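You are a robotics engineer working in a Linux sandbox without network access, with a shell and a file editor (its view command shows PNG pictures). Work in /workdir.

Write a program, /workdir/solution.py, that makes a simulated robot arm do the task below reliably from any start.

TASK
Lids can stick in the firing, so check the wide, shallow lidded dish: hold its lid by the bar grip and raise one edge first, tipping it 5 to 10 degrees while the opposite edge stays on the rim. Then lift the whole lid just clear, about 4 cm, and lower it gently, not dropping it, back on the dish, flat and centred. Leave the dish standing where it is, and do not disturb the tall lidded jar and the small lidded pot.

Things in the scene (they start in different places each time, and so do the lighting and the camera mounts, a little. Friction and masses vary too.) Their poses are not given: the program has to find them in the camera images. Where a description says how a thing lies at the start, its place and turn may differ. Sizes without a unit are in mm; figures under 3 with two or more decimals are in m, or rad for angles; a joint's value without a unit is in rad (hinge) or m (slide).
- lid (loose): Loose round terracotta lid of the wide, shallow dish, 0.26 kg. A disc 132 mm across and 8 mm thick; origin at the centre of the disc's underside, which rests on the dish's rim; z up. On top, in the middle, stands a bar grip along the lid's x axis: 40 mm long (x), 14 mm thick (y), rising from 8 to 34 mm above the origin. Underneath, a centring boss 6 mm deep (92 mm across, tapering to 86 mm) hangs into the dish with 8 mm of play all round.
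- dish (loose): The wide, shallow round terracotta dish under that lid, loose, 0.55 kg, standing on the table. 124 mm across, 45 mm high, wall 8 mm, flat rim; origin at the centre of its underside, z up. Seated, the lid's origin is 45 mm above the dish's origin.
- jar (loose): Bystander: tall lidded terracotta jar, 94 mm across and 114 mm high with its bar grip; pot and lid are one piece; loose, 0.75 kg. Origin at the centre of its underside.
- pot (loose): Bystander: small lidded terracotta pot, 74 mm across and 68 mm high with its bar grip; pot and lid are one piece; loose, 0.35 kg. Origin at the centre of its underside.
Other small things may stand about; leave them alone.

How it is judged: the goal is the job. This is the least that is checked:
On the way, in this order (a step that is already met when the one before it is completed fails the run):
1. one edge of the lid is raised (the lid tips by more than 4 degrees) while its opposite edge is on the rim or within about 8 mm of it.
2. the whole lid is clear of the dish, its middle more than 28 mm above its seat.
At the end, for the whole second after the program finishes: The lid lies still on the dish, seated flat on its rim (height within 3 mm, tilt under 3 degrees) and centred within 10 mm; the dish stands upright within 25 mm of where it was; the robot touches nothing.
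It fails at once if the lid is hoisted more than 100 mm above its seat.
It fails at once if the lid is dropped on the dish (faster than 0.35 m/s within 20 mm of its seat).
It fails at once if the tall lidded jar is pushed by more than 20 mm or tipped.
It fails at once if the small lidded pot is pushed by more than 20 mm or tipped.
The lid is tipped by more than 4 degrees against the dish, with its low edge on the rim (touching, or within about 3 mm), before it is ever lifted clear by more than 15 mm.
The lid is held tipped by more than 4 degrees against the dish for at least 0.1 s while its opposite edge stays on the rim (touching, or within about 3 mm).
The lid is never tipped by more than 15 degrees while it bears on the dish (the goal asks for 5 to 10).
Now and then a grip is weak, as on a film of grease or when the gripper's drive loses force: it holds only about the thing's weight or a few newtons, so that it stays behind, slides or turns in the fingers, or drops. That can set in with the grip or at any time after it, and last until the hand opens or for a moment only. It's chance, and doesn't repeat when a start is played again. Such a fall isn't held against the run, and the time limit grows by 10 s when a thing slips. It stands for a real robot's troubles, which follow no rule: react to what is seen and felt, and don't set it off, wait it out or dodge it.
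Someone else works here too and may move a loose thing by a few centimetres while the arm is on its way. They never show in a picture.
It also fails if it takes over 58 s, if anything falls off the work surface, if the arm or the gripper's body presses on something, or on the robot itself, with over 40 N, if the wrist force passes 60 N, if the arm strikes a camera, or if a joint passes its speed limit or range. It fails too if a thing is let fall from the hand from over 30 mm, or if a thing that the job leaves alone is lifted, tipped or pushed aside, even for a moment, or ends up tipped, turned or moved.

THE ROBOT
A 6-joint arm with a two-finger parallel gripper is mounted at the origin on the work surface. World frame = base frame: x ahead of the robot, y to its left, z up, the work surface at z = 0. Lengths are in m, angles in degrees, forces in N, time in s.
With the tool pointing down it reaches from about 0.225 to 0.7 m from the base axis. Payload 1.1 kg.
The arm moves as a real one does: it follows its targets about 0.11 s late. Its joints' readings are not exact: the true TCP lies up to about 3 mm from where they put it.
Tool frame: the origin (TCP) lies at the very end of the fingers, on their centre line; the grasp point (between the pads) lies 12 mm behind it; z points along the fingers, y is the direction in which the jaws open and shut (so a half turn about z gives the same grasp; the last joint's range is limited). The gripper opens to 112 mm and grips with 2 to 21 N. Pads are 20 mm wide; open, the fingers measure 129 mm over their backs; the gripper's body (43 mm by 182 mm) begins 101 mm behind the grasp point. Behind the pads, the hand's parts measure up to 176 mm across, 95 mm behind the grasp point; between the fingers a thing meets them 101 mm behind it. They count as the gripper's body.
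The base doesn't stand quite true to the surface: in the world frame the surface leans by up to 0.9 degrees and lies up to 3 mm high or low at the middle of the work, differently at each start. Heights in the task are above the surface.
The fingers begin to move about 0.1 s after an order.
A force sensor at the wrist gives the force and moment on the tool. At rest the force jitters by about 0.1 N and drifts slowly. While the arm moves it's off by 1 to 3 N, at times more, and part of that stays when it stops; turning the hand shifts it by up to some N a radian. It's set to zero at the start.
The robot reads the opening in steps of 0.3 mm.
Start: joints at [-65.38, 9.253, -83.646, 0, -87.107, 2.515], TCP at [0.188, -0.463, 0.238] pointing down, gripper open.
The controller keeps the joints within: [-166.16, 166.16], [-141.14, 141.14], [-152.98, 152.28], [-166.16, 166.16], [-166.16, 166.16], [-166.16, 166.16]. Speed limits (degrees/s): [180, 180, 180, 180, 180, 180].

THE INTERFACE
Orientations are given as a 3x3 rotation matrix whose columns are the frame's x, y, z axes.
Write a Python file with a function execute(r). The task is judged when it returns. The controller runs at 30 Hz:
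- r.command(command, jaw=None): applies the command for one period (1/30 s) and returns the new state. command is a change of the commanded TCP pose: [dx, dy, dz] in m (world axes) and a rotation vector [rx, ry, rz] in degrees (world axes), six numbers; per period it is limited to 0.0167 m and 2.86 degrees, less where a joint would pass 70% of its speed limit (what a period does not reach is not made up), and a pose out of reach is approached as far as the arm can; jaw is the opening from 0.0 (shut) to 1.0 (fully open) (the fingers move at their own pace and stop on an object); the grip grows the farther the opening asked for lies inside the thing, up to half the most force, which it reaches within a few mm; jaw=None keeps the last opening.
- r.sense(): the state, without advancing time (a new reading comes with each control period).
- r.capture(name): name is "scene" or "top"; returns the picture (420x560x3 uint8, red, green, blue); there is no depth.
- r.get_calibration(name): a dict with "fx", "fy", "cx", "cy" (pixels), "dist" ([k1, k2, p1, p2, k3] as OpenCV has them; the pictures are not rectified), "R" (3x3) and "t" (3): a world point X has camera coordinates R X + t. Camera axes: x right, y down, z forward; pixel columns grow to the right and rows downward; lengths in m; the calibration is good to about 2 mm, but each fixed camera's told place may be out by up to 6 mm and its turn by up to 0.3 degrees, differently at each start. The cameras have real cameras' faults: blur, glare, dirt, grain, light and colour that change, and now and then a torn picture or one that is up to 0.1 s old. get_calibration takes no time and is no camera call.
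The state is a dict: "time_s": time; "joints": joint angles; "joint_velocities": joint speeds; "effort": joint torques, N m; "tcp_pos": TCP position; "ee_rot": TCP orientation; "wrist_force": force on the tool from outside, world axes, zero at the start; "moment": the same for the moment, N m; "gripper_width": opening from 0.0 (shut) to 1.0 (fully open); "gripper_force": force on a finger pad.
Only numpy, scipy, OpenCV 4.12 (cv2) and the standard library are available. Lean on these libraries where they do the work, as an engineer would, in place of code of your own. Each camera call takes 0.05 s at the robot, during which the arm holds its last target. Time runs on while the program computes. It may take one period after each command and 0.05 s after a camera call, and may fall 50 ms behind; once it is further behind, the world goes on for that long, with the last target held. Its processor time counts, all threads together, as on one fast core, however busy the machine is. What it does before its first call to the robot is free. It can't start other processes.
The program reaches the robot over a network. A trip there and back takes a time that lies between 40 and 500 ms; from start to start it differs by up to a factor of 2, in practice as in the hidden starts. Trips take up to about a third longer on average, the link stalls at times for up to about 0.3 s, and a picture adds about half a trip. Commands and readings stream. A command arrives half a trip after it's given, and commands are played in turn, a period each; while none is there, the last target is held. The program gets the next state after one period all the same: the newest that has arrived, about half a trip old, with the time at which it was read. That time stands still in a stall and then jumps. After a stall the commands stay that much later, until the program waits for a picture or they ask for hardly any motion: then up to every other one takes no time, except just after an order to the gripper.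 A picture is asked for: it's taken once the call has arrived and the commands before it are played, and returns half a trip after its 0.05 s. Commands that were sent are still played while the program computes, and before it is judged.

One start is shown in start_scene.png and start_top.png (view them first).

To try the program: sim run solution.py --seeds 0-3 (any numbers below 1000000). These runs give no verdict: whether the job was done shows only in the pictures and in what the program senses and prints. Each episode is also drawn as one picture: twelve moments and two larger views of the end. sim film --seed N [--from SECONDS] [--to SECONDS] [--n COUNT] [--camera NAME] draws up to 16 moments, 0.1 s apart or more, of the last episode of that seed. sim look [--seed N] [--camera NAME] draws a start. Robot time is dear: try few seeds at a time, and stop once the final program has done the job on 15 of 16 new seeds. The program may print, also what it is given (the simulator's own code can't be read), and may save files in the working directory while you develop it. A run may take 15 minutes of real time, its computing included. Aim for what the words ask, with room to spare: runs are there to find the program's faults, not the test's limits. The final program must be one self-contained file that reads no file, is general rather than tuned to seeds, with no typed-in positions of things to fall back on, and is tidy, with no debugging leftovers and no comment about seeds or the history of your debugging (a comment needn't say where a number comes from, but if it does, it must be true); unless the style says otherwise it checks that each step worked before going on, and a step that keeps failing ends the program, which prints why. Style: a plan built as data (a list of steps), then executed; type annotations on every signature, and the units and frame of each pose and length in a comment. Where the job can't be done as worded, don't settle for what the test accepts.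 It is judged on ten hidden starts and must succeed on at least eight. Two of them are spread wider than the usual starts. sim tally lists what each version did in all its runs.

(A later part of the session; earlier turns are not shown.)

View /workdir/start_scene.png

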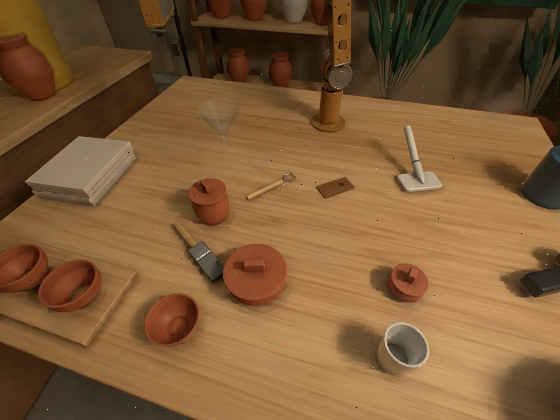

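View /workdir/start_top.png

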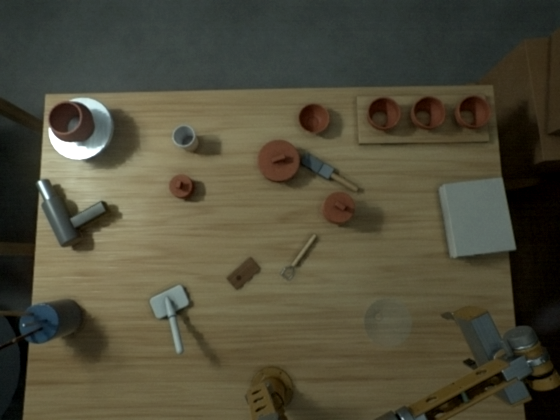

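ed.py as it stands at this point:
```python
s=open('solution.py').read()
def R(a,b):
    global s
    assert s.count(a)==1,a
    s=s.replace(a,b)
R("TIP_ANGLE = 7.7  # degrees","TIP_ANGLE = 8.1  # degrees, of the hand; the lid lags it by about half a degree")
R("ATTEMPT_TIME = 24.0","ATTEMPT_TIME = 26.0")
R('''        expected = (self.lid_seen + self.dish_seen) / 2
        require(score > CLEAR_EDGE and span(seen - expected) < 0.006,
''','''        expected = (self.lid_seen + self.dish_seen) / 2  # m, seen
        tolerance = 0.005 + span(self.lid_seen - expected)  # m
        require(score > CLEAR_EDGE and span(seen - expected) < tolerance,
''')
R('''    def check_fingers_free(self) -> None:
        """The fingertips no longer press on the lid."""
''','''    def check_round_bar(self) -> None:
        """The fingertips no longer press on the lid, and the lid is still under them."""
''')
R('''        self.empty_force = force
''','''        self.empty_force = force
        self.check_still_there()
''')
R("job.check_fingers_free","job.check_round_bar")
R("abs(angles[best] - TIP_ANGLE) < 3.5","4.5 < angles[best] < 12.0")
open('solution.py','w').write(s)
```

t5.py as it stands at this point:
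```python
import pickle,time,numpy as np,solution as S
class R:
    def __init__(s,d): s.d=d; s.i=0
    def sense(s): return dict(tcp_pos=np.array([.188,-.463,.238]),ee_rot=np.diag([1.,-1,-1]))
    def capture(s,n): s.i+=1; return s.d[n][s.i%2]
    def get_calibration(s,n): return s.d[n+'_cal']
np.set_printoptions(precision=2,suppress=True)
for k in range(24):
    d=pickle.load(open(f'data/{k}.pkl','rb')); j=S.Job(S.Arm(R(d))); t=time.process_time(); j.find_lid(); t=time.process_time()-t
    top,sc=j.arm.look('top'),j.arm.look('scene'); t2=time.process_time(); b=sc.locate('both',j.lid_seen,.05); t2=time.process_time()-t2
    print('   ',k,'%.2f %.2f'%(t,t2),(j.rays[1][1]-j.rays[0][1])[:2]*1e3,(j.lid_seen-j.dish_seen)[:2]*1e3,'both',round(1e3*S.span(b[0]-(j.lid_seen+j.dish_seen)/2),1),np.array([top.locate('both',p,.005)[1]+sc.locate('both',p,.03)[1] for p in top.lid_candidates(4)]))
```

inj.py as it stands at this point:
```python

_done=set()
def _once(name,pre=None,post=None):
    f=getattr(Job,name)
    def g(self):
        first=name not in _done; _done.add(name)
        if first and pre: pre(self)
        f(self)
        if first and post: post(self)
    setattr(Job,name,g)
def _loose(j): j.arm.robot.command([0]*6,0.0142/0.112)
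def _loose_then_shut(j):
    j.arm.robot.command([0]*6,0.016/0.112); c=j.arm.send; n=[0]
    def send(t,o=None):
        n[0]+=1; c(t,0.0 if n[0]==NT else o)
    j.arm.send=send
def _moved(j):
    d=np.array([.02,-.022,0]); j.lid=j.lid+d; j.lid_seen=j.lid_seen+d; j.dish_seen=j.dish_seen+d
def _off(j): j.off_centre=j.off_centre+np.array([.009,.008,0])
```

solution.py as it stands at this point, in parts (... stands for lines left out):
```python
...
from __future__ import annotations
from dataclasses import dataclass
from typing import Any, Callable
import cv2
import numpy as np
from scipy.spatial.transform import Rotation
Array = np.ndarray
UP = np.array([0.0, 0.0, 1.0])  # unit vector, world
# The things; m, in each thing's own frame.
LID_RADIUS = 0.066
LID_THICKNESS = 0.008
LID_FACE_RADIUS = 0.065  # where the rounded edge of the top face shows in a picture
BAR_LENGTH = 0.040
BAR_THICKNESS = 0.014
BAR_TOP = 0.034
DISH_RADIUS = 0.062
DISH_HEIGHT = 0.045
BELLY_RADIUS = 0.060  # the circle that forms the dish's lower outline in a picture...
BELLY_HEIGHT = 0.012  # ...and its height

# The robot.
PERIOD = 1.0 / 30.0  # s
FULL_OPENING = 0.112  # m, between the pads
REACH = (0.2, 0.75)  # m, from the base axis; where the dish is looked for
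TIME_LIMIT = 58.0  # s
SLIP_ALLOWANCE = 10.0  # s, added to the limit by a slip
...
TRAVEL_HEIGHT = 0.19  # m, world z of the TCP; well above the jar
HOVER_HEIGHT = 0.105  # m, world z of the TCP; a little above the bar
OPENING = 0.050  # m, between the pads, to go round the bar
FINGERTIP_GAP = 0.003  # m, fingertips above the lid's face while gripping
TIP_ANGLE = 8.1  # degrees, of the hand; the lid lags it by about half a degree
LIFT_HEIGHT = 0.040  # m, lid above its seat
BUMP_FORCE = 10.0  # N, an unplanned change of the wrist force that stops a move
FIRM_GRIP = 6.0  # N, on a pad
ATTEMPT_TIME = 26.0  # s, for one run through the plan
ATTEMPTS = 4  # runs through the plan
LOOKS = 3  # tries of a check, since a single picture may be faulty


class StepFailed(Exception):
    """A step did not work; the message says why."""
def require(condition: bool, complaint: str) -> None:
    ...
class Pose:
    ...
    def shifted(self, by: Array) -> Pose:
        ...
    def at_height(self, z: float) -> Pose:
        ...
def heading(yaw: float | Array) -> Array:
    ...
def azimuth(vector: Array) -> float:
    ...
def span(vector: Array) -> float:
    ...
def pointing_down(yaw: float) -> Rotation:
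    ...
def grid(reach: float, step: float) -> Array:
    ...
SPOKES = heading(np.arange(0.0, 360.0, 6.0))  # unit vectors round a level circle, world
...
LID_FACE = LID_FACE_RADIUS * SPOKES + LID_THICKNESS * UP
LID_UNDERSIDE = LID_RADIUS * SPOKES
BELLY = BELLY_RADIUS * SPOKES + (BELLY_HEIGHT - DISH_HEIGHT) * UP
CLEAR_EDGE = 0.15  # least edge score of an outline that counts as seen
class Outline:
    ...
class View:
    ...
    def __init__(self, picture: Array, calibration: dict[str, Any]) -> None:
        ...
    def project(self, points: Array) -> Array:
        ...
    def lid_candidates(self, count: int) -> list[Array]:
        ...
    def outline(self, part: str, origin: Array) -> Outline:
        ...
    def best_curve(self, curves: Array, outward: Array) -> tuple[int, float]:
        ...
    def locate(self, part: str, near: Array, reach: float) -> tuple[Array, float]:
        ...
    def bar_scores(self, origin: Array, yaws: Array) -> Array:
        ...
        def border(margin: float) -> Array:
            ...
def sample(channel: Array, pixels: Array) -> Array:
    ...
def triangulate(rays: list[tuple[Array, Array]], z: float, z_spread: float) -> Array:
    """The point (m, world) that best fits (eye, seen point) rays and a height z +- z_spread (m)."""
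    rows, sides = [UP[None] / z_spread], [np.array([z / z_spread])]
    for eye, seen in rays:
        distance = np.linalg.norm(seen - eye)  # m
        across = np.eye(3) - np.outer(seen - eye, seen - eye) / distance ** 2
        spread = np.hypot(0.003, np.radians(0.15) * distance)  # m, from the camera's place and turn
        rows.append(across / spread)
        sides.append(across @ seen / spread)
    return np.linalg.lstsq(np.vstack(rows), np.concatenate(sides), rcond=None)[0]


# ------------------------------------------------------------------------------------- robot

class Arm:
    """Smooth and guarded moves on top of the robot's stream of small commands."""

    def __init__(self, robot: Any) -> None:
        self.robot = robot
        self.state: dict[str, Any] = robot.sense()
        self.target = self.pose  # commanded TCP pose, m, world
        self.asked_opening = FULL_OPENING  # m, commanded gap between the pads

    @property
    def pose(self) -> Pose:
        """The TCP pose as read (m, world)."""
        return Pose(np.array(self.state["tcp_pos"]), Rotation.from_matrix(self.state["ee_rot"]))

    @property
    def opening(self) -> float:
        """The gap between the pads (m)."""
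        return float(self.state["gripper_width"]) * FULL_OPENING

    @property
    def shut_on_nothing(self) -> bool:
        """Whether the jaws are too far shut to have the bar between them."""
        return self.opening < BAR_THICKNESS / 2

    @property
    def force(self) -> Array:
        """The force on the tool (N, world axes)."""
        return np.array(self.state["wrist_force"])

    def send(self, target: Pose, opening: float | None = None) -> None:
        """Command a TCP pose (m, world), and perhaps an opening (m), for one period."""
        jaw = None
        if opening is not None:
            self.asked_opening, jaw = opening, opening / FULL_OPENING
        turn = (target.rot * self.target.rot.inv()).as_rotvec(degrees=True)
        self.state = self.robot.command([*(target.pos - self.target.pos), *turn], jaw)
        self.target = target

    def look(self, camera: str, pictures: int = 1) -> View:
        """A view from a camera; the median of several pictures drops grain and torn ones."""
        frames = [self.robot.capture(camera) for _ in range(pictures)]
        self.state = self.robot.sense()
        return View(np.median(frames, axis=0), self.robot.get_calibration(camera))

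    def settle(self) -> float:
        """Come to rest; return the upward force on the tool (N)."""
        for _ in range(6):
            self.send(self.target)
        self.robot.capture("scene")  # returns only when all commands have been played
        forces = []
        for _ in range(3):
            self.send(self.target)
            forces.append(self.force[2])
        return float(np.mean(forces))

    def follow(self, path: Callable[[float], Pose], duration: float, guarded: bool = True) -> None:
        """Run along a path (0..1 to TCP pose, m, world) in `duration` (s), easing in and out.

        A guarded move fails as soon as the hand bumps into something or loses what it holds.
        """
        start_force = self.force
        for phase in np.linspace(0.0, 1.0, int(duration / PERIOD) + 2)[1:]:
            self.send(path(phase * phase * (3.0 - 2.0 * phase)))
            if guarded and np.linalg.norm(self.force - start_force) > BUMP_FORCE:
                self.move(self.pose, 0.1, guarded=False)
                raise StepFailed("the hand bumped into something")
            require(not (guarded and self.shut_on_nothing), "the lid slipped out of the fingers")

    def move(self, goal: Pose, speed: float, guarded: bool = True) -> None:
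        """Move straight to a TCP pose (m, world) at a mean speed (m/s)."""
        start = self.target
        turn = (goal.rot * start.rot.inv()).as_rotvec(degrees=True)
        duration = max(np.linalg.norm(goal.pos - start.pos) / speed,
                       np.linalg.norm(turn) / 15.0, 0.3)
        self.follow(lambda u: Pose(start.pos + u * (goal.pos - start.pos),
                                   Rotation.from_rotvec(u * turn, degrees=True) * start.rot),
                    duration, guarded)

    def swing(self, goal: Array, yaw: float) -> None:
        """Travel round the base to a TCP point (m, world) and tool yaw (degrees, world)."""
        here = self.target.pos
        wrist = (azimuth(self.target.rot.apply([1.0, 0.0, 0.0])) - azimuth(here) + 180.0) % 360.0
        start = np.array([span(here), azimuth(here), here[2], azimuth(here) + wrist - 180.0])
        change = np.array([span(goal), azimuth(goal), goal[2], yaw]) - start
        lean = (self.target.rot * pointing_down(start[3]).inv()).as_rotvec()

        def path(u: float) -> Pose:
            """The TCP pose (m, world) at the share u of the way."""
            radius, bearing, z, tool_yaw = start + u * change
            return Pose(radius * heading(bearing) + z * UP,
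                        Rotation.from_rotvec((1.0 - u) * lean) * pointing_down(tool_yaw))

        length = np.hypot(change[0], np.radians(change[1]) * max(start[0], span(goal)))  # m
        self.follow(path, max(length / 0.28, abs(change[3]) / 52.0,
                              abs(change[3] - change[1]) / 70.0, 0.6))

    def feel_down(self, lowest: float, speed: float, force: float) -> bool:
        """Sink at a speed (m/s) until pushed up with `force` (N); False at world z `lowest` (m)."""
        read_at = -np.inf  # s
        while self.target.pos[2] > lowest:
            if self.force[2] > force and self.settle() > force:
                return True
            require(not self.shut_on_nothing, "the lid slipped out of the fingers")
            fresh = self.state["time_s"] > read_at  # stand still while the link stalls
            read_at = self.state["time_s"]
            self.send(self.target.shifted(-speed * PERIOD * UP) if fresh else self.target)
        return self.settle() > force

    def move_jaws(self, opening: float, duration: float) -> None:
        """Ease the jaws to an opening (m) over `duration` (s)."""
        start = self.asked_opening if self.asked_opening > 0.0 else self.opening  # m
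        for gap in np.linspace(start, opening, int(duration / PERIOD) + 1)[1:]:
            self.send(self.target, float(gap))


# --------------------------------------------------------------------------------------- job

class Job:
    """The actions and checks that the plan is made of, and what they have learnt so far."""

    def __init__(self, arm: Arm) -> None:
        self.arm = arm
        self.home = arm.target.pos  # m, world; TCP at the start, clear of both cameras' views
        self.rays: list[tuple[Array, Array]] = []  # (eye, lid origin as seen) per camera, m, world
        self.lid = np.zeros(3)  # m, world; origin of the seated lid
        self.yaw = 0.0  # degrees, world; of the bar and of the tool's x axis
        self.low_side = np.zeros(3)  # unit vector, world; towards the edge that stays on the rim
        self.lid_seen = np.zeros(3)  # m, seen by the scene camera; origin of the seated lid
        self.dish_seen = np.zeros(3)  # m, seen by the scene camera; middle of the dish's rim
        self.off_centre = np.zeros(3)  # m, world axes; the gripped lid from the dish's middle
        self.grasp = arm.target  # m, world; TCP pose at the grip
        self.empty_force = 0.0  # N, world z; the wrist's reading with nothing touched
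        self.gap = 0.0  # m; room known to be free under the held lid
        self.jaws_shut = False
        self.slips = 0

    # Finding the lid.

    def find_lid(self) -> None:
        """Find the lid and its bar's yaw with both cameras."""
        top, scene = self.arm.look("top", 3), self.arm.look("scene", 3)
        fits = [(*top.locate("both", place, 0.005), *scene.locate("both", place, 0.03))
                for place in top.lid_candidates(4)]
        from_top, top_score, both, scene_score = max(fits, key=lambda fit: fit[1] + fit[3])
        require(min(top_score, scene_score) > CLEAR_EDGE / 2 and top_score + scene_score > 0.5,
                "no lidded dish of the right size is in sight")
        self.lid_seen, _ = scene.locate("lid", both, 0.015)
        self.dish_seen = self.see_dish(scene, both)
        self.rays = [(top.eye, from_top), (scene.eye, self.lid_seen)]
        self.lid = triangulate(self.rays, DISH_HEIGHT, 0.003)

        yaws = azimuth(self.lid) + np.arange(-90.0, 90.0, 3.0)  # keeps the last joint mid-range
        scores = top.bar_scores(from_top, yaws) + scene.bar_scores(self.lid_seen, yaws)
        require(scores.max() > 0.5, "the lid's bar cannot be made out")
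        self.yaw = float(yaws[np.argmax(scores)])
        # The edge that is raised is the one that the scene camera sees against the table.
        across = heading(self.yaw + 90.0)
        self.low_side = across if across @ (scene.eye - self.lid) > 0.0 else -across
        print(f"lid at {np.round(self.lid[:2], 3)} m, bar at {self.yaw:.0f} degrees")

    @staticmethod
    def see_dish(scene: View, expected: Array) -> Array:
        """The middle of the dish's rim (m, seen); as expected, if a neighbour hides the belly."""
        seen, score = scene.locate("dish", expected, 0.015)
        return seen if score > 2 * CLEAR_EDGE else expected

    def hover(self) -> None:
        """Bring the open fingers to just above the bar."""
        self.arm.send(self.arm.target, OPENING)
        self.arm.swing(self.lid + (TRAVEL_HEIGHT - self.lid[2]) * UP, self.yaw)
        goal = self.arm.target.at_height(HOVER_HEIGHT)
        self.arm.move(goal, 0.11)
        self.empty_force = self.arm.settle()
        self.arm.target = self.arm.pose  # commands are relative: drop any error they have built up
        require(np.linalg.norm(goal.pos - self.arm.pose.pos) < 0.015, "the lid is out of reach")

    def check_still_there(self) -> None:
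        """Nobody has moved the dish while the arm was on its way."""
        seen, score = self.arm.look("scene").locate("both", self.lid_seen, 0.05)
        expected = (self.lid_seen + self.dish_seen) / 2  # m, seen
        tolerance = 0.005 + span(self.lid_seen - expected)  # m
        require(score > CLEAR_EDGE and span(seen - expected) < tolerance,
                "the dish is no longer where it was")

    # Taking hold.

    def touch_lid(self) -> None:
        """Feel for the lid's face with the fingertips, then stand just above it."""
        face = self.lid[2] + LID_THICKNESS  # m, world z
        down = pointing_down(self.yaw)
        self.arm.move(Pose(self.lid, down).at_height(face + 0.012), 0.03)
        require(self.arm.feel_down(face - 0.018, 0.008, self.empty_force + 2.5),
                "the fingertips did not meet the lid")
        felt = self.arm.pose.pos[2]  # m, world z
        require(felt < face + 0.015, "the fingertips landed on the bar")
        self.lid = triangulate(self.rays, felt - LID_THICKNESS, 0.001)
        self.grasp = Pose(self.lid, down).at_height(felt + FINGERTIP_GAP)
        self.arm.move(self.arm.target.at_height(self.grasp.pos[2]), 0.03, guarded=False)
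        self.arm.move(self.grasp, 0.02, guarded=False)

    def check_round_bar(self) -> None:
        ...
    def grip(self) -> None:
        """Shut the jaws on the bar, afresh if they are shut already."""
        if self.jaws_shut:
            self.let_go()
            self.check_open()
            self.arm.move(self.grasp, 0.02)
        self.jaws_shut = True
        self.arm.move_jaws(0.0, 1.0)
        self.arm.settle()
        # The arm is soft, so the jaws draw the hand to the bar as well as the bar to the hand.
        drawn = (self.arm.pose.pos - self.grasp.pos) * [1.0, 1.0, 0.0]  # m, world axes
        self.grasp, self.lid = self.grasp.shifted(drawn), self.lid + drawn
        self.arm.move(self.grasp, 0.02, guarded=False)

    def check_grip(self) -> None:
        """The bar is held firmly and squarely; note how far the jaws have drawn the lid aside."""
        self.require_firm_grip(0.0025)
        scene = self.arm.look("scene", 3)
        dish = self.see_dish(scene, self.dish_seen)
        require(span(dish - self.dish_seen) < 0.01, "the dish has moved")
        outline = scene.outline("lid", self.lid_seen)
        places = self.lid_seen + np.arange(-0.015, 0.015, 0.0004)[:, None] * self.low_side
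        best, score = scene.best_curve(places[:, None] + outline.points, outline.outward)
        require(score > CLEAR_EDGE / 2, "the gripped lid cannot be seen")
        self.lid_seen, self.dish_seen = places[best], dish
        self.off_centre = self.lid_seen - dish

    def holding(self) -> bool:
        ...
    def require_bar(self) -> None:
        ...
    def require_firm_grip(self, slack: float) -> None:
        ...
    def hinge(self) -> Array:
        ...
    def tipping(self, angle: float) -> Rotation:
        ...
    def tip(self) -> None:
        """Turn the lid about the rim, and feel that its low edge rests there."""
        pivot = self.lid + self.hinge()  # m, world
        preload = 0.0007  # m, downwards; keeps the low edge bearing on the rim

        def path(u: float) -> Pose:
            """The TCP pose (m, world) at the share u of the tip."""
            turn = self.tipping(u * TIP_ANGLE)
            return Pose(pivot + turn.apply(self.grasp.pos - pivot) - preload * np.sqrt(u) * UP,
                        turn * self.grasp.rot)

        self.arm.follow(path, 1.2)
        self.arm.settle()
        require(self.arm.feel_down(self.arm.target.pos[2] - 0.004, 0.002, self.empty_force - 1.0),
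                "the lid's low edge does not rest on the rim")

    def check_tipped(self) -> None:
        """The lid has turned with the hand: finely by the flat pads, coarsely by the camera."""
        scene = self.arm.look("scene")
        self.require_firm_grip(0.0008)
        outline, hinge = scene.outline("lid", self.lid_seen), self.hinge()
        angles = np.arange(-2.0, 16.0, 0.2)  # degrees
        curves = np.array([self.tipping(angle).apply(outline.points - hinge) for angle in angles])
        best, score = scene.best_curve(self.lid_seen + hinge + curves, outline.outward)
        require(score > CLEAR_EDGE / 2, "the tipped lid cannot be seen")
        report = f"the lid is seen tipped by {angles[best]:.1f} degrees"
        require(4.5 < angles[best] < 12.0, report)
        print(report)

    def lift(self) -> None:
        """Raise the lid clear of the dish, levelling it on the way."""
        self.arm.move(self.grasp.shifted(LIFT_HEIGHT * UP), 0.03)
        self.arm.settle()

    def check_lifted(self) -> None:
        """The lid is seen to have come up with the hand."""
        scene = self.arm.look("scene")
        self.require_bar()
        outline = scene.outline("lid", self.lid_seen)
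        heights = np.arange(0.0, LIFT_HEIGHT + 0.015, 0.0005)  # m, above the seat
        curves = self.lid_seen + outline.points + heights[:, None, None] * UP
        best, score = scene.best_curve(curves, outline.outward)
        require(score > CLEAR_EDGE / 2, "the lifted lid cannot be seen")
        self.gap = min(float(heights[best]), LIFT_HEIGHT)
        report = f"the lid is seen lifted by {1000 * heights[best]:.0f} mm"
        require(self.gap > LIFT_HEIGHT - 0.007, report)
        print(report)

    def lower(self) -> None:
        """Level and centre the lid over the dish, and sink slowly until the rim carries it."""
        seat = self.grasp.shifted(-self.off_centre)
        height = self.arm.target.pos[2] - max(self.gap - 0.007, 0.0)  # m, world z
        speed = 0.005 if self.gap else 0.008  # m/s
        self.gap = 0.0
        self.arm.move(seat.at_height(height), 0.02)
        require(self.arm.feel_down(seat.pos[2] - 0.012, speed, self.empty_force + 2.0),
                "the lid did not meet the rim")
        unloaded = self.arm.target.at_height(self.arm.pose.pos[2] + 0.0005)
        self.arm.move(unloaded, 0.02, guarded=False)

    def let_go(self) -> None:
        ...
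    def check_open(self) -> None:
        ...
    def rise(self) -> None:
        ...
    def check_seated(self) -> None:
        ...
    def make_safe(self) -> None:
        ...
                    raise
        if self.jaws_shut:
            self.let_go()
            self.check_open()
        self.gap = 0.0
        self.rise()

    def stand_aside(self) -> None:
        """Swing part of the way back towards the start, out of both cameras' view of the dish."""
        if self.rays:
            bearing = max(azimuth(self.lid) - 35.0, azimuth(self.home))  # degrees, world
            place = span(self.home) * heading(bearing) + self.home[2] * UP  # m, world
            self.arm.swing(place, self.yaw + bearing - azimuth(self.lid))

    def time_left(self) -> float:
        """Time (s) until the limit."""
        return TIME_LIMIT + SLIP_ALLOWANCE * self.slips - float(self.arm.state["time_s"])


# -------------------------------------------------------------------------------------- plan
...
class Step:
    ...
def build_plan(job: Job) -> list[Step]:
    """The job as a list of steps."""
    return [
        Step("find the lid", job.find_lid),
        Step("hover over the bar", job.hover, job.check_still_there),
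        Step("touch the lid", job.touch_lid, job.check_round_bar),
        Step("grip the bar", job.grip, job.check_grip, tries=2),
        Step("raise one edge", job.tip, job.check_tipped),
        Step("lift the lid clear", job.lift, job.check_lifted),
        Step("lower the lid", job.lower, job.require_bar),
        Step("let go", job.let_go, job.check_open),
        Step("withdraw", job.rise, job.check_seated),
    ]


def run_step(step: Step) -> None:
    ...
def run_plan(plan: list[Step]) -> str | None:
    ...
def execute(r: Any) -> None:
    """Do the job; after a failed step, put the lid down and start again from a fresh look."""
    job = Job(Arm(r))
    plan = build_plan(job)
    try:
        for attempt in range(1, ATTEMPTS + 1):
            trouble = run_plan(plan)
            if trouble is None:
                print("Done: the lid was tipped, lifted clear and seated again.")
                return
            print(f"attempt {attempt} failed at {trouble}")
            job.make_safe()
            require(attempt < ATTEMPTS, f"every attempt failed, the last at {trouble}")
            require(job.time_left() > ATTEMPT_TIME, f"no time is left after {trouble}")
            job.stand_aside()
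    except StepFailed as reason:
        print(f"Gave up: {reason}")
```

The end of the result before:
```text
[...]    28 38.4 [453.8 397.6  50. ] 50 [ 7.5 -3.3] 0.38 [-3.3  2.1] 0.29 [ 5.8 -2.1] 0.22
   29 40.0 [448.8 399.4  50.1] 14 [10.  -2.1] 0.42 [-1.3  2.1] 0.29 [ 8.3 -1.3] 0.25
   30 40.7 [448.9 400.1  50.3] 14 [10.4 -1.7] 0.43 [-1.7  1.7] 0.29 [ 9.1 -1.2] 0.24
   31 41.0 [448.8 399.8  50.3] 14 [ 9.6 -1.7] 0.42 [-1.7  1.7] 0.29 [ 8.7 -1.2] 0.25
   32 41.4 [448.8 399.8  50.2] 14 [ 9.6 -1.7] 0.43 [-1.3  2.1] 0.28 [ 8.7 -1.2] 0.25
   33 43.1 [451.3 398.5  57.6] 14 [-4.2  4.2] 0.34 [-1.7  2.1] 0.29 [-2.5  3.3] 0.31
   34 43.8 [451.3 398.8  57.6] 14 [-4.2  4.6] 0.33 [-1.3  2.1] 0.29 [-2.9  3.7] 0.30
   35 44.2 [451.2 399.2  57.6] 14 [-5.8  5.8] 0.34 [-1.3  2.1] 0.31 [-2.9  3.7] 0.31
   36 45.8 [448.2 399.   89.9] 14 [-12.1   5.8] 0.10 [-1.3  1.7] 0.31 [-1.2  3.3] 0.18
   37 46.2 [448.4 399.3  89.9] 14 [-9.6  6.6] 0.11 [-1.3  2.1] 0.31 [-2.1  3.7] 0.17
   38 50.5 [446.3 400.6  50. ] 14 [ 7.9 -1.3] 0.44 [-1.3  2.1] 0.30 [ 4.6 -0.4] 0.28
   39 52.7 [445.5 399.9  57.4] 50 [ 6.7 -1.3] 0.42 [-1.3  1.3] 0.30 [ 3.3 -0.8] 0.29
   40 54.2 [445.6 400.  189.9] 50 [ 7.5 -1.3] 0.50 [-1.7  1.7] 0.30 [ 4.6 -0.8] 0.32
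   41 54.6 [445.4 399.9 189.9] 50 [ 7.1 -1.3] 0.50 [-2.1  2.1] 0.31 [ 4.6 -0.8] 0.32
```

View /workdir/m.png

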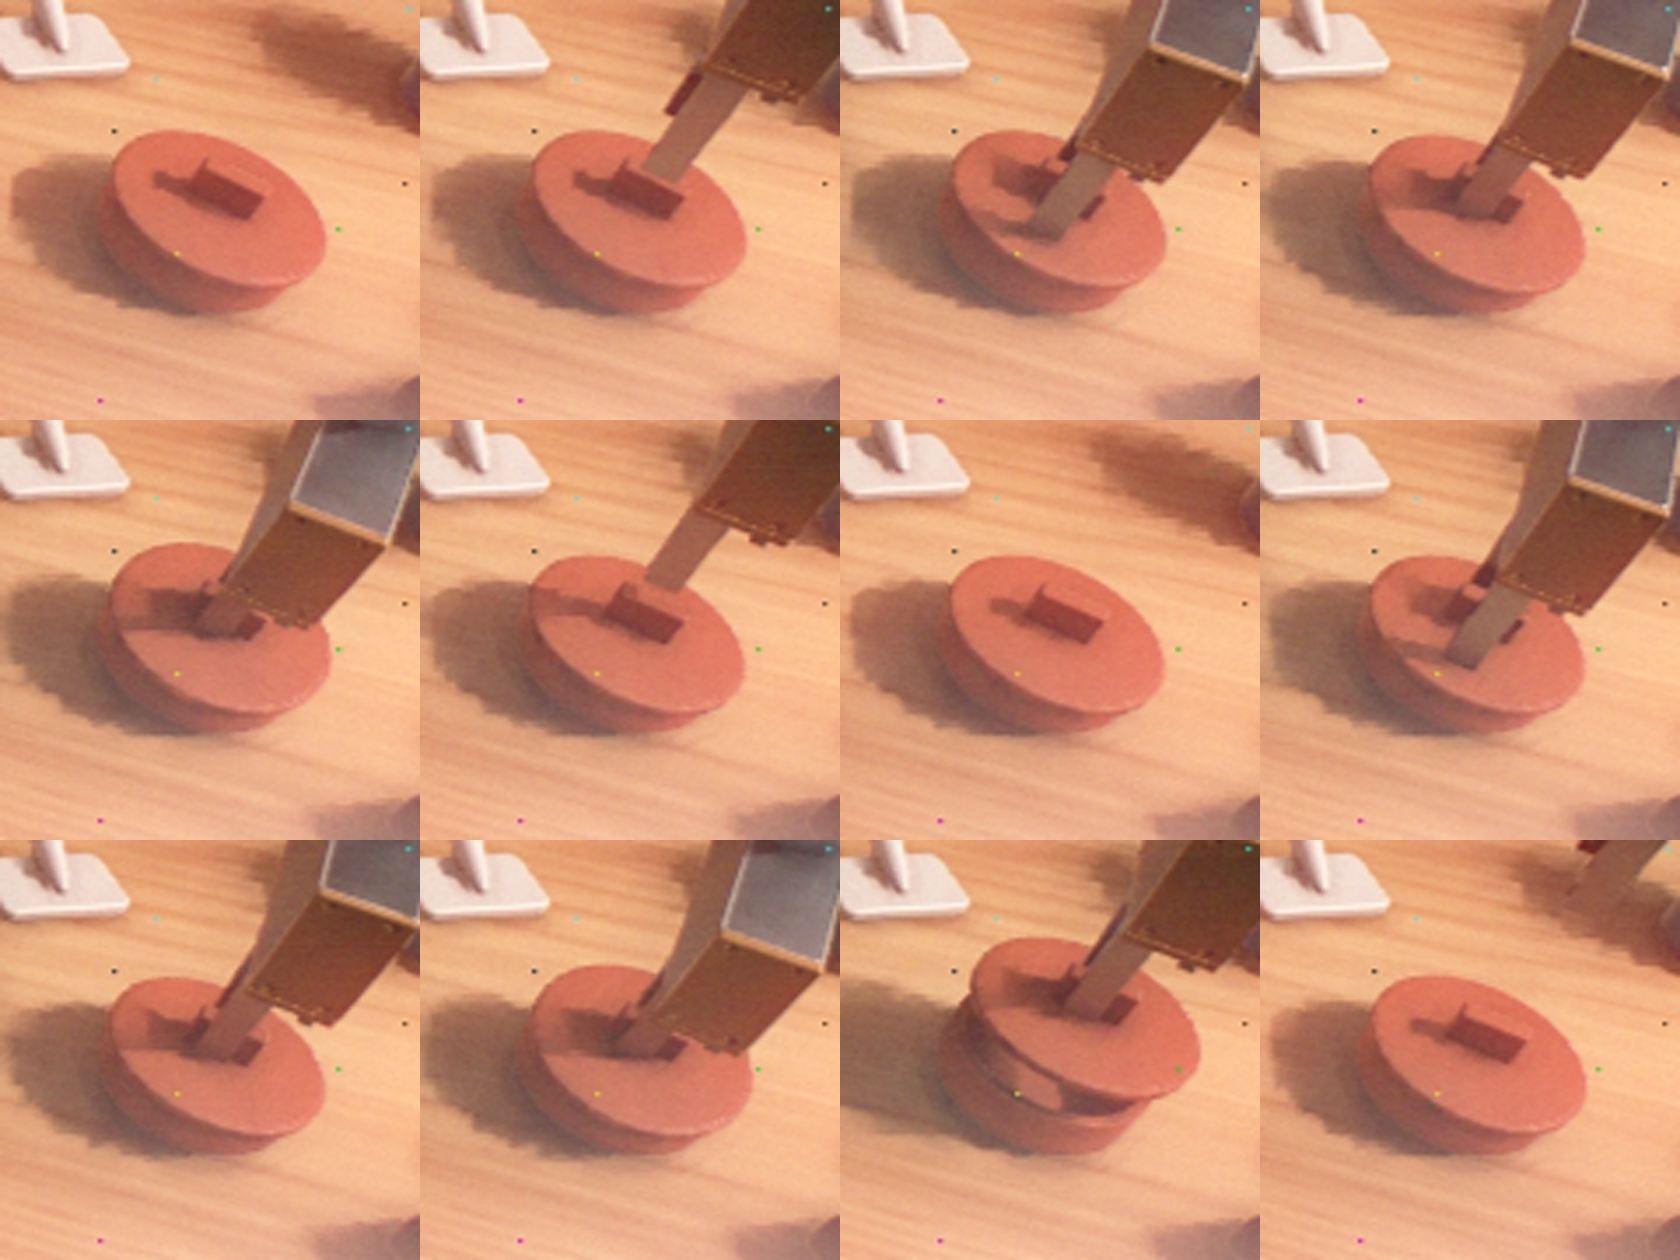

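```bash
cd /workdir; cat > ed.py <<'E'
s=open('solution.py').read()
def R(a,b):
    global s
    assert s.count(a)==1,a
    s=s.replace(a,b)
def B(a,b,new):
    global s
    i=s.index(a); j=s.index(b,i); s=s[:i]+new+s[j:]
R("ATTEMPT_TIME = 26.0  # s, for one run through the plan","ATTEMPT_TIME = 24.0  # s, for a further run through the plan")
R('''        self.home = arm.target.pos  # m, world; TCP at the start, clear of both cameras' views
''','')
R('''        self.lid = np.zeros(3)  # m, world; origin of the seated lid
''','''        self.correction = np.zeros(3)  # m, world axes; seen and felt since the rays were taken
        self.lid = np.zeros(3)  # m, world; origin of the seated lid
''')
R('''        self.off_centre = np.zeros(3)''','''        self.belly_error = np.zeros(3)  # m, world axes; of the dish as placed by its outline
        self.off_centre = np.zeros(3)''')
B('''        self.lid_seen, _ = scene.locate("lid", both, 0.015)''','''    def hover(''','''        self.lid_seen, _ = scene.locate("lid", both, 0.015)
        rays = [(top.eye, from_top), (scene.eye, self.lid_seen)]
        self.lid = triangulate(rays, DISH_HEIGHT, 0.003)
        yaws = azimuth(self.lid) + np.arange(-90.0, 90.0, 3.0)  # keeps the last joint mid-range
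        scores = top.bar_scores(from_top, yaws) + scene.bar_scores(self.lid_seen, yaws)
        self.choose_yaw(yaws, scores / 2, scene)
        self.rays = rays
        # The lid starts seated, so a gap between the two outlines is as much error as real offset.
        belly = self.see_dish(scene, both)
        self.dish_seen = (belly + self.lid_seen) / 2
        self.belly_error = belly - self.dish_seen

    def find_lid_again(self) -> None:
        """Follow the lid to where it is now with the scene camera; the arm blocks the other."""
        self.arm.settle()
        scene = self.arm.look("scene", 3)
        both, _ = scene.locate("both", self.lid_seen, 0.08)
        seen, score = scene.locate("lid", both, 0.015)
        require(score > CLEAR_EDGE, "the lid is out of sight")
        moved = seen - self.lid_seen  # m, world axes
        self.lid_seen, self.dish_seen = seen, self.see_dish(scene, both)
        self.lid, self.correction = self.lid + moved, self.correction + moved
        yaws = self.yaw + np.arange(-45.0, 46.0, 3.0)
        self.choose_yaw(yaws, scene.bar_scores(seen, yaws), scene)

    def choose_yaw(self, yaws: Array, scores: Array, scene: View) -> None:
        """Take the best of the bar's yaws (degrees, world), and the side to tip the lid to."""
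        require(scores.max() > 0.25, "the lid's bar cannot be made out")
        self.yaw = float(yaws[np.argmax(scores)])
        # The edge that is raised is the one that the scene camera sees against the table.
        across = heading(self.yaw + 90.0)
        self.low_side = across if across @ (scene.eye - self.lid) > 0.0 else -across
        print(f"lid at {np.round(self.lid[:2], 3)} m, bar at {self.yaw:.0f} degrees")

    def see_dish(self, scene: View, expected: Array) -> Array:
        """The middle of the dish's rim (m, seen); as expected, if a neighbour hides the belly."""
        seen, score = scene.locate("dish", expected + self.belly_error, 0.015)
        return seen - self.belly_error if score > CLEAR_EDGE else expected

''')
B('''        seen, score = self.arm.look("scene").locate("both", self.lid_seen, 0.05)''','''
    # Taking hold.''','''        seen, score = self.arm.look("scene").locate("lid", self.lid_seen, 0.05)
        require(score > CLEAR_EDGE / 2 and span(seen - self.lid_seen) < 0.007,
                "the lid is no longer where it was")
''')
R("self.lid = triangulate(self.rays, felt - LID_THICKNESS, 0.001)","self.lid = triangulate(self.rays, felt - LID_THICKNESS, 0.001) + self.correction")
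R('''        self.grasp, self.lid = self.grasp.shifted(drawn), self.lid + drawn
''','''        self.grasp = self.grasp.shifted(drawn)
        self.lid, self.correction = self.lid + drawn, self.correction + drawn
''')
R("4.5 < angles[best]","4.0 < angles[best]")
R("self.gap - 0.007, 0.0)","self.gap - 0.005, 0.0)")
B("    def stand_aside","    def time_left","")
R('''    """The job as a list of steps."""''','''    """The job as a list of steps, from wherever the last attempt has left it."""''')
R('Step("find the lid", job.find_lid),','Step("find the lid", job.find_lid_again if job.rays else job.find_lid),')
R('''    plan = build_plan(job)
''','')
R("run_plan(plan)\n            if","run_plan(build_plan(job))\n            if")
R('''            job.stand_aside()
''','')
open('solution.py','w').write(s)
E
python3 ed.py; python3 t5.py | grep -c "lid at"
sed -i 's/j.lid=j.lid+d;/j.lid=j.lid+d; j.correction=j.correction+d;/' inj.py
mk(){ cat solution.py dbg.py inj.py > $1; echo "$2" >> $1; cat logwrap.py >> $1; }
mk injA.py "NT=20; _once('find_lid',post=_moved); _once('lift',pre=_loose_then_shut)"
mk injB.py "NT=35; _once('lift',pre=_loose_then_shut)"
mk injC.py "_once('lower',pre=_off)"
mk injD.py "NT=200; _once('tip',pre=lambda j:j.arm.robot.command([0]*6,0.017/.112))"
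(sim run injA.py --seeds 43; sim run injB.py --seeds 44; sim run injC.py --seeds 45; sim run injD.py --seeds 46) | grep -v '^1 run'
```

```text
24
seed 43: ran (53.75 s, 0.46 s of it while the program computed)
  peaks (forces smoothed over 0.04 s; joint_speed as a share of its limit): {'wrist_N': 8.18, 'joint_speed': 0.21}
  printed:
    lid at [0.577 0.136] m, bar at 70 degrees
       [find the l] t=1.8 dz=0.1 Fz=0.3 w=112.1 g=0.0 
       [hover over] t=7.3 dz=-124.3 Fz=-0.1 w=49.9 g=0.0 
    attempt 1 failed at 'hover over the bar': the lid is no longer where it was
    lid at [0.577 0.136] m, bar at 70 degrees
       [find the l] t=10.2 dz=-43.9 Fz=-0.2 w=49.9 g=0.0 
       [hover over] t=12.7 dz=-128.8 Fz=-0.1 w=49.9 g=0.0 
       [touch the ] t=17.7 dz=-1.0 Fz=0.0 w=49.9 g=0.0 lidz 48.0
       [grip the b] t=20.6 dz=-0.0 Fz=-2.1 w=14.1 g=10.4 offc [-1.7  0.5] shift -1.4
    the lid is seen tipped by 9.0 degrees
       [raise one ] t=23.3 dz=8.2 Fz=0.4 w=14.1 g=10.5 
       [lift the l] t=24.4 dz=33.7 Fz=0.0 w=4.9 g=0.0 
    attempt 2 failed at 'lift the lid clear': the lid slipped out of the fingers
    lid at [0.58  0.134] m, bar at 70 degrees
       [find the l] t=29.0 dz=131.1 Fz=0.0 w=49.9 g=0.0 
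       [hover over] t=31.5 dz=45.6 Fz=-0.1 w=49.9 g=0.0 
       [touch the ] t=36.9 dz=-0.1 Fz=0.3 w=49.9 g=0.0 lidz 47.9
       [grip the b] t=39.8 dz=0.1 Fz=-1.2 w=14.1 g=10.5 offc [-0.2 -1.4] shift 0.1
    the lid is seen tipped by 7.6 degrees
       [raise one ] t=42.6 dz=8.1 Fz=0.5 w=14.1 g=10.5 
    the lid is seen lifted by 40 mm
       [lift the l] t=44.6 dz=39.8 Fz=-2.2 w=14.1 g=10.5 
       [lower the ] t=49.0 dz=-0.1 Fz=7.3 w=14.1 g=10.5 
       [let go    ] t=50.7 dz=7.3 Fz=0.2 w=49.9 g=0.0 
    the lid is seen 0.4 mm off centre
       [withdraw  ] t=52.0 dz=131.0 Fz=0.2 w=49.9 g=0.0 
       dish moved 0.0
    Done: the lid was tipped, lifted clear and seated again.
    log 16743
seed 43 drawn, picture: /workdir/pics/film_50_43.png
seed 44: ran (52.81 s, 0.35 s of it while the program computed)
  peaks (forces smoothed over 0.04 s; joint_speed as a share of its limit): {'wrist_N': 8.89, 'joint_speed': 0.28}
  printed:
    lid at [0.451 0.398] m, bar at 71 degrees
       [find the l] t=1.8 dz=0.0 Fz=0.1 w=112.1 g=0.0 
       [hover over] t=7.9 dz=-127.5 Fz=0.0 w=49.9 g=0.0 
       [touch the ] t=14.0 dz=-0.1 Fz=-0.0 w=49.9 g=0.0 lidz 38.9
       [grip the b] t=16.9 dz=0.2 Fz=-1.2 w=14.1 g=10.4 offc [ 8.4 -3.5] shift 5.8
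    the lid is seen tipped by 7.2 degrees
       [raise one ] t=19.8 dz=6.9 Fz=3.2 w=14.1 g=10.6 
       [lift the l] t=22.5 dz=39.8 Fz=-0.1 w=0.5 g=0.0 
    attempt 1 failed at 'lift the lid clear': the bar is not between the fingers
    lid at [0.447 0.399] m, bar at 83 degrees
       [find the l] t=27.2 dz=140.2 Fz=-0.2 w=49.9 g=0.0 
       [hover over] t=29.8 dz=54.9 Fz=-0.0 w=49.9 g=0.0 
       [touch the ] t=35.5 dz=-0.5 Fz=0.1 w=49.9 g=0.0 lidz 38.8
       [grip the b] t=38.4 dz=-0.3 Fz=-1.8 w=14.1 g=10.4 offc [ 7.  -3.6] shift 4.4
    the lid is seen tipped by 7.4 degrees
       [raise one ] t=41.2 dz=6.8 Fz=2.0 w=14.1 g=10.5 
    the lid is seen lifted by 40 mm
       [lift the l] t=43.3 dz=39.4 Fz=-2.0 w=14.1 g=10.4 
       [lower the ] t=47.8 dz=-0.6 Fz=6.1 w=14.1 g=10.5 
       [let go    ] t=49.6 dz=6.5 Fz=-0.1 w=49.9 g=0.0 
    the lid is seen 1.9 mm off centre
       [withdraw  ] t=51.0 dz=139.6 Fz=0.2 w=49.9 g=0.0 
       dish moved 0.6
    Done: the lid was tipped, lifted clear and seated again.
    log 20251
seed 44 drawn, picture: /workdir/pics/film_51_44.png
seed 45: ran (52.93 s, 0.33 s of it while the program computed)
  peaks (forces smoothed over 0.04 s; joint_speed as a share of its limit): {'wrist_N': 7.8, 'joint_speed': 0.42}
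  printed:
    lid at [ 0.588 -0.317] m, bar at -118 degrees
       [find the l] t=1.8 dz=0.0 Fz=-0.2 w=112.1 g=0.0 
       [hover over] t=5.5 dz=-127.5 Fz=-0.1 w=49.9 g=0.0 
       [touch the ] t=10.9 dz=-0.2 Fz=0.1 w=49.9 g=0.0 lidz 48.3
       [grip the b] t=13.8 dz=0.3 Fz=-1.1 w=14.1 g=10.5 offc [ 1.3 -1.3] shift 0.6
    the lid is seen tipped by 6.6 degrees
       [raise one ] t=17.1 dz=7.5 Fz=0.8 w=14.1 g=10.5 
    the lid is seen lifted by 39 mm
       [lift the l] t=19.1 dz=39.8 Fz=-2.1 w=14.1 g=10.5 
       [lower the ] t=22.6 dz=3.7 Fz=5.6 w=14.1 g=10.6 
       [let go    ] t=24.4 dz=11.2 Fz=0.1 w=49.9 g=0.0 
       [withdraw  ] t=26.3 dz=131.3 Fz=0.0 w=49.9 g=0.0 
       dish moved 2.4
    attempt 1 failed at 'withdraw': the lid is seen 20.2 mm off centre
    lid at [ 0.569 -0.327] m, bar at -124 degrees
       [find the l] t=29.2 dz=130.8 Fz=0.2 w=49.9 g=0.0 
       [hover over] t=31.8 dz=45.8 Fz=-0.0 w=49.9 g=0.0 
       [touch the ] t=36.5 dz=-0.5 Fz=-0.0 w=49.9 g=0.0 lidz 53.3
       [grip the b] t=39.4 dz=0.5 Fz=0.6 w=14.6 g=10.2 offc [-20.9 -11.2] shift -11.4
       [raise one ] t=44.6 dz=5.0 Fz=2.3 w=14.1 g=10.6 
    attempt 2 failed at 'raise one edge': the lid is seen tipped by 3.6 degrees
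    Gave up: no time is left after 'raise one edge': the lid is seen tipped by 3.6 degrees
    log 20817
seed 45 drawn, picture: /workdir/pics/film_52_45.png
seed 46: ran (51.09 s, 0.33 s of it while the program computed)
  peaks (forces smoothed over 0.04 s; joint_speed as a share of its limit): {'wrist_N': 8.82, 'joint_speed': 0.22}
  printed:
    lid at [ 0.581 -0.125] m, bar at 42 degrees
       [find the l] t=1.8 dz=0.0 Fz=-0.1 w=112.1 g=0.0 
       [hover over] t=5.9 dz=-127.5 Fz=-0.1 w=49.9 g=0.0 
       [touch the ] t=11.2 dz=-0.1 Fz=-0.1 w=49.9 g=0.0 lidz 46.5
       [grip the b] t=14.2 dz=0.0 Fz=-1.6 w=14.1 g=10.4 offc [ 0.1 -1.4] shift 1.4
       [raise one ] t=17.6 dz=8.0 Fz=0.0 w=16.9 g=0.1 
    attempt 1 failed at 'raise one edge': the bar is askew in the fingers
    lid at [ 0.58 -0.12] m, bar at 39 degrees
       [find the l] t=25.8 dz=132.4 Fz=-0.2 w=49.9 g=0.0 
       [hover over] t=28.3 dz=47.4 Fz=0.0 w=49.9 g=0.0 
       [touch the ] t=33.8 dz=-0.5 Fz=0.3 w=49.9 g=0.0 lidz 46.5
       [grip the b] t=36.7 dz=-0.2 Fz=-1.8 w=14.1 g=10.3 offc [-0.4  0.9] shift -1.1
    the lid is seen tipped by 7.4 degrees
       [raise one ] t=39.5 dz=8.1 Fz=-0.7 w=14.1 g=10.5 
    the lid is seen lifted by 39 mm
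       [lift the l] t=41.6 dz=39.5 Fz=-2.5 w=14.1 g=10.4 
       [lower the ] t=46.1 dz=-0.4 Fz=6.9 w=14.1 g=10.5 
       [let go    ] t=47.9 dz=6.7 Fz=0.1 w=49.9 g=0.0 
    the lid is seen 0.6 mm off centre
       [withdraw  ] t=49.3 dz=131.9 Fz=0.2 w=49.9 g=0.0 
       dish moved 0.0
    Done: the lid was tipped, lifted clear and seated again.
    log 24692
seed 46 drawn, picture: /workdir/pics/film_53_46.png
```

```bash
cd /workdir; cat > ed.py <<'E'
s=open('solution.py').read()
def R(a,b):
    global s
    assert s.count(a)==1,a
    s=s.replace(a,b)
def B(a,b,new):
    global s
    i=s.index(a); j=s.index(b,i); s=s[:i]+new+s[j:]
R('''DISH_RADIUS = 0.062
''','''BOSS_DEPTH = 0.006
BOSS_PLAY = 0.008
DISH_RADIUS = 0.062
''')
R('''        self.belly_error = np.zeros(3)''','''        self.cocked_error = np.zeros(3)  # m, world axes; in lid_seen, if the boss is on the rim
        self.belly_error = np.zeros(3)''')
R('''        self.arm.settle()
        scene = self.arm.look("scene", 3)
        both''','''        scene = self.arm.look("scene", 3)
        both''')
R('''        moved = seen - self.lid_seen  # m, world axes
        self.lid_seen, self.dish_seen = seen, self.see_dish(scene, both)
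''','''        before = self.lid_seen - self.cocked_error  # m, seen
        self.lid_seen, self.dish_seen = seen, self.see_dish(scene, both)
        self.cocked_error = cocked_error(seen - self.dish_seen, seen - scene.eye)
        moved = seen - self.cocked_error - before  # m, world axes
''')
R('''# ------------------------------------------------------------------------------------- robot
''','''def cocked_error(offset: Array, ray: Array) -> Array:
    """How far (m, world axes) a lid is misplaced by sight if it lies with its boss on the rim.

    `offset` (m) runs from the dish's middle to the lid, `ray` (m) from the camera to the lid.
    The side that the lid has moved to stands higher, and a higher edge looks farther away.
    """
    if span(offset) < BOSS_PLAY + 0.002:
        return np.zeros(3)
    away = heading(azimuth(ray))
    raised = BOSS_DEPTH / 2 * (1.0 + away @ heading(azimuth(offset)))  # m, the far edge
    return raised * span(ray) / -ray[2] * away


# ------------------------------------------------------------------------------------- robot
''')
R("self.off_centre = self.lid_seen - dish\n","self.off_centre = self.lid_seen - self.cocked_error - dish\n")
R("self.arm.target.pos[2] - 0.004, 0.002,","self.arm.target.pos[2] - 0.008, 0.002,")
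R('''        best, score = scene.best_curve(self.lid_seen + hinge + curves, outline.outward)
''','''        best, score = scene.best_curve(self.dish_seen + self.off_centre + hinge + curves,
                                       outline.outward)
''')
R('''        """Raise the lid clear of the dish, levelling it on the way."""
        self.arm.move(self.grasp.shifted(LIFT_HEIGHT * UP), 0.03)
''','''        """Raise the lid clear of the dish, levelling and centring it on the way."""
        self.arm.move(self.grasp.shifted(LIFT_HEIGHT * UP - self.off_centre), 0.03)
''')
R('''        outline = scene.outline("lid", self.lid_seen)
        heights''','''        outline = scene.outline("lid", self.dish_seen)
        heights''')
R("curves = self.lid_seen + outline.points + heights","curves = self.dish_seen + outline.points + heights")
R('"""Level and centre the lid over the dish, and sink slowly until the rim carries it."""','"""Bring the lid down level and centred, the last part slowly, until the rim carries it."""')
open('solution.py','w').write(s)
E
python3 ed.py
cat >> inj.py <<'E'
def _off2(j): j.off_centre=j.off_centre+np.array([-.004,.0135,0])
E
mk(){ cat solution.py dbg.py inj.py > $1; echo "$2" >> $1; cat logwrap.py >> $1; }
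mk injC.py "_once('lower',pre=_off)"
mk injE.py "_once('lower',pre=_off2)"
(sim run injC.py --seeds 45; sim run injE.py --seeds 47) | grep -v '^1 run'
```

```text
seed 45: ran (55.7 s, 0.38 s of it while the program computed)
  peaks (forces smoothed over 0.04 s; joint_speed as a share of its limit): {'wrist_N': 7.8, 'joint_speed': 0.42}
  printed:
    lid at [ 0.588 -0.317] m, bar at -118 degrees
       [find the l] t=1.8 dz=0.0 Fz=-0.2 w=112.1 g=0.0 
       [hover over] t=5.5 dz=-127.5 Fz=-0.4 w=49.9 g=0.0 
       [touch the ] t=10.9 dz=-0.2 Fz=-0.0 w=49.9 g=0.0 lidz 48.3
       [grip the b] t=13.8 dz=0.3 Fz=-1.2 w=14.1 g=10.5 offc [ 1.4 -1.3] shift 0.6
    the lid is seen tipped by 6.6 degrees
       [raise one ] t=17.1 dz=7.5 Fz=1.0 w=14.1 g=10.5 
    the lid is seen lifted by 38 mm
       [lift the l] t=19.1 dz=39.7 Fz=-2.1 w=14.1 g=10.5 
       [lower the ] t=22.7 dz=3.7 Fz=5.5 w=14.1 g=10.6 
       [let go    ] t=24.4 dz=11.2 Fz=0.2 w=49.9 g=0.0 
       [withdraw  ] t=26.4 dz=131.3 Fz=0.1 w=49.9 g=0.0 
       dish moved 0.9
    attempt 1 failed at 'withdraw': the lid is seen 23.3 mm off centre
    lid at [ 0.574 -0.322] m, bar at -121 degrees
       [find the l] t=28.6 dz=130.8 Fz=0.2 w=49.9 g=0.0 
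       [hover over] t=31.2 dz=45.8 Fz=0.1 w=49.9 g=0.0 
       [touch the ] t=35.9 dz=-0.5 Fz=-0.1 w=49.9 g=0.0 lidz 53.0
       [grip the b] t=38.9 dz=0.3 Fz=-0.7 w=14.1 g=10.5 offc [-15.1  -8. ] shift -9.3
    the lid is seen tipped by 8.0 degrees
       [raise one ] t=43.5 dz=5.1 Fz=2.3 w=14.1 g=10.6 
    the lid is seen lifted by 45 mm
       [lift the l] t=45.8 dz=39.6 Fz=-2.5 w=14.1 g=10.5 
       [lower the ] t=50.8 dz=-4.2 Fz=5.6 w=14.1 g=10.5 
       [let go    ] t=52.6 dz=3.0 Fz=-0.3 w=49.9 g=0.0 
    the lid is seen 3.2 mm off centre
       [withdraw  ] t=53.9 dz=126.2 Fz=0.0 w=49.9 g=0.0 
       dish moved 3.2
    Done: the lid was tipped, lifted clear and seated again.
    log 20817
seed 45 drawn, picture: /workdir/pics/film_54_45.png
seed 47: ran (56.67 s, 0.35 s of it while the program computed)
  peaks (forces smoothed over 0.04 s; joint_speed as a share of its limit): {'wrist_N': 10.19, 'joint_speed': 0.24}
  printed:
    lid at [0.486 0.274] m, bar at 65 degrees
       [find the l] t=1.8 dz=0.0 Fz=-0.0 w=112.1 g=0.0 
       [hover over] t=7.1 dz=-127.5 Fz=0.2 w=49.9 g=0.0 
       [touch the ] t=13.0 dz=-0.2 Fz=-0.1 w=49.9 g=0.0 lidz 43.1
       [grip the b] t=15.8 dz=-0.1 Fz=-1.2 w=14.1 g=10.4 offc [ 3.1 -1.4] shift 3.0
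    the lid is seen tipped by 7.8 degrees
       [raise one ] t=18.7 dz=7.7 Fz=-0.1 w=14.1 g=10.5 
    the lid is seen lifted by 40 mm
       [lift the l] t=20.7 dz=39.8 Fz=-3.5 w=14.1 g=10.5 
       [lower the ] t=25.1 dz=-0.2 Fz=5.6 w=14.1 g=10.5 
       [let go    ] t=26.8 dz=7.2 Fz=-0.3 w=49.9 g=0.0 
       [withdraw  ] t=28.8 dz=136.1 Fz=-0.7 w=49.9 g=0.0 
       dish moved 3.3
    attempt 1 failed at 'withdraw': the lid is seen 7.9 mm off centre
    lid at [0.484 0.27 ] m, bar at 62 degrees
       [find the l] t=31.0 dz=136.1 Fz=-0.5 w=49.9 g=0.0 
       [hover over] t=33.5 dz=50.9 Fz=-0.0 w=49.9 g=0.0 
       [touch the ] t=39.0 dz=-0.1 Fz=0.2 w=49.9 g=0.0 lidz 43.1
       [grip the b] t=41.9 dz=0.0 Fz=-2.5 w=14.1 g=10.4 offc [ 2.9 -7. ] shift 6.7
    the lid is seen tipped by 6.2 degrees
       [raise one ] t=45.1 dz=6.8 Fz=1.8 w=14.1 g=10.6 
    the lid is seen lifted by 38 mm
       [lift the l] t=47.2 dz=39.8 Fz=-3.0 w=14.1 g=10.5 
       [lower the ] t=51.8 dz=-2.9 Fz=3.8 w=14.1 g=10.5 
       [let go    ] t=53.5 dz=5.4 Fz=-0.2 w=49.9 g=0.0 
    the lid is seen 1.4 mm off centre
       [withdraw  ] t=54.9 dz=135.9 Fz=-0.1 w=49.9 g=0.0 
       dish moved 1.3
    Done: the lid was tipped, lifted clear and seated again.
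    log 17843
seed 47 drawn, picture: /workdir/pics/film_55_47.png
```

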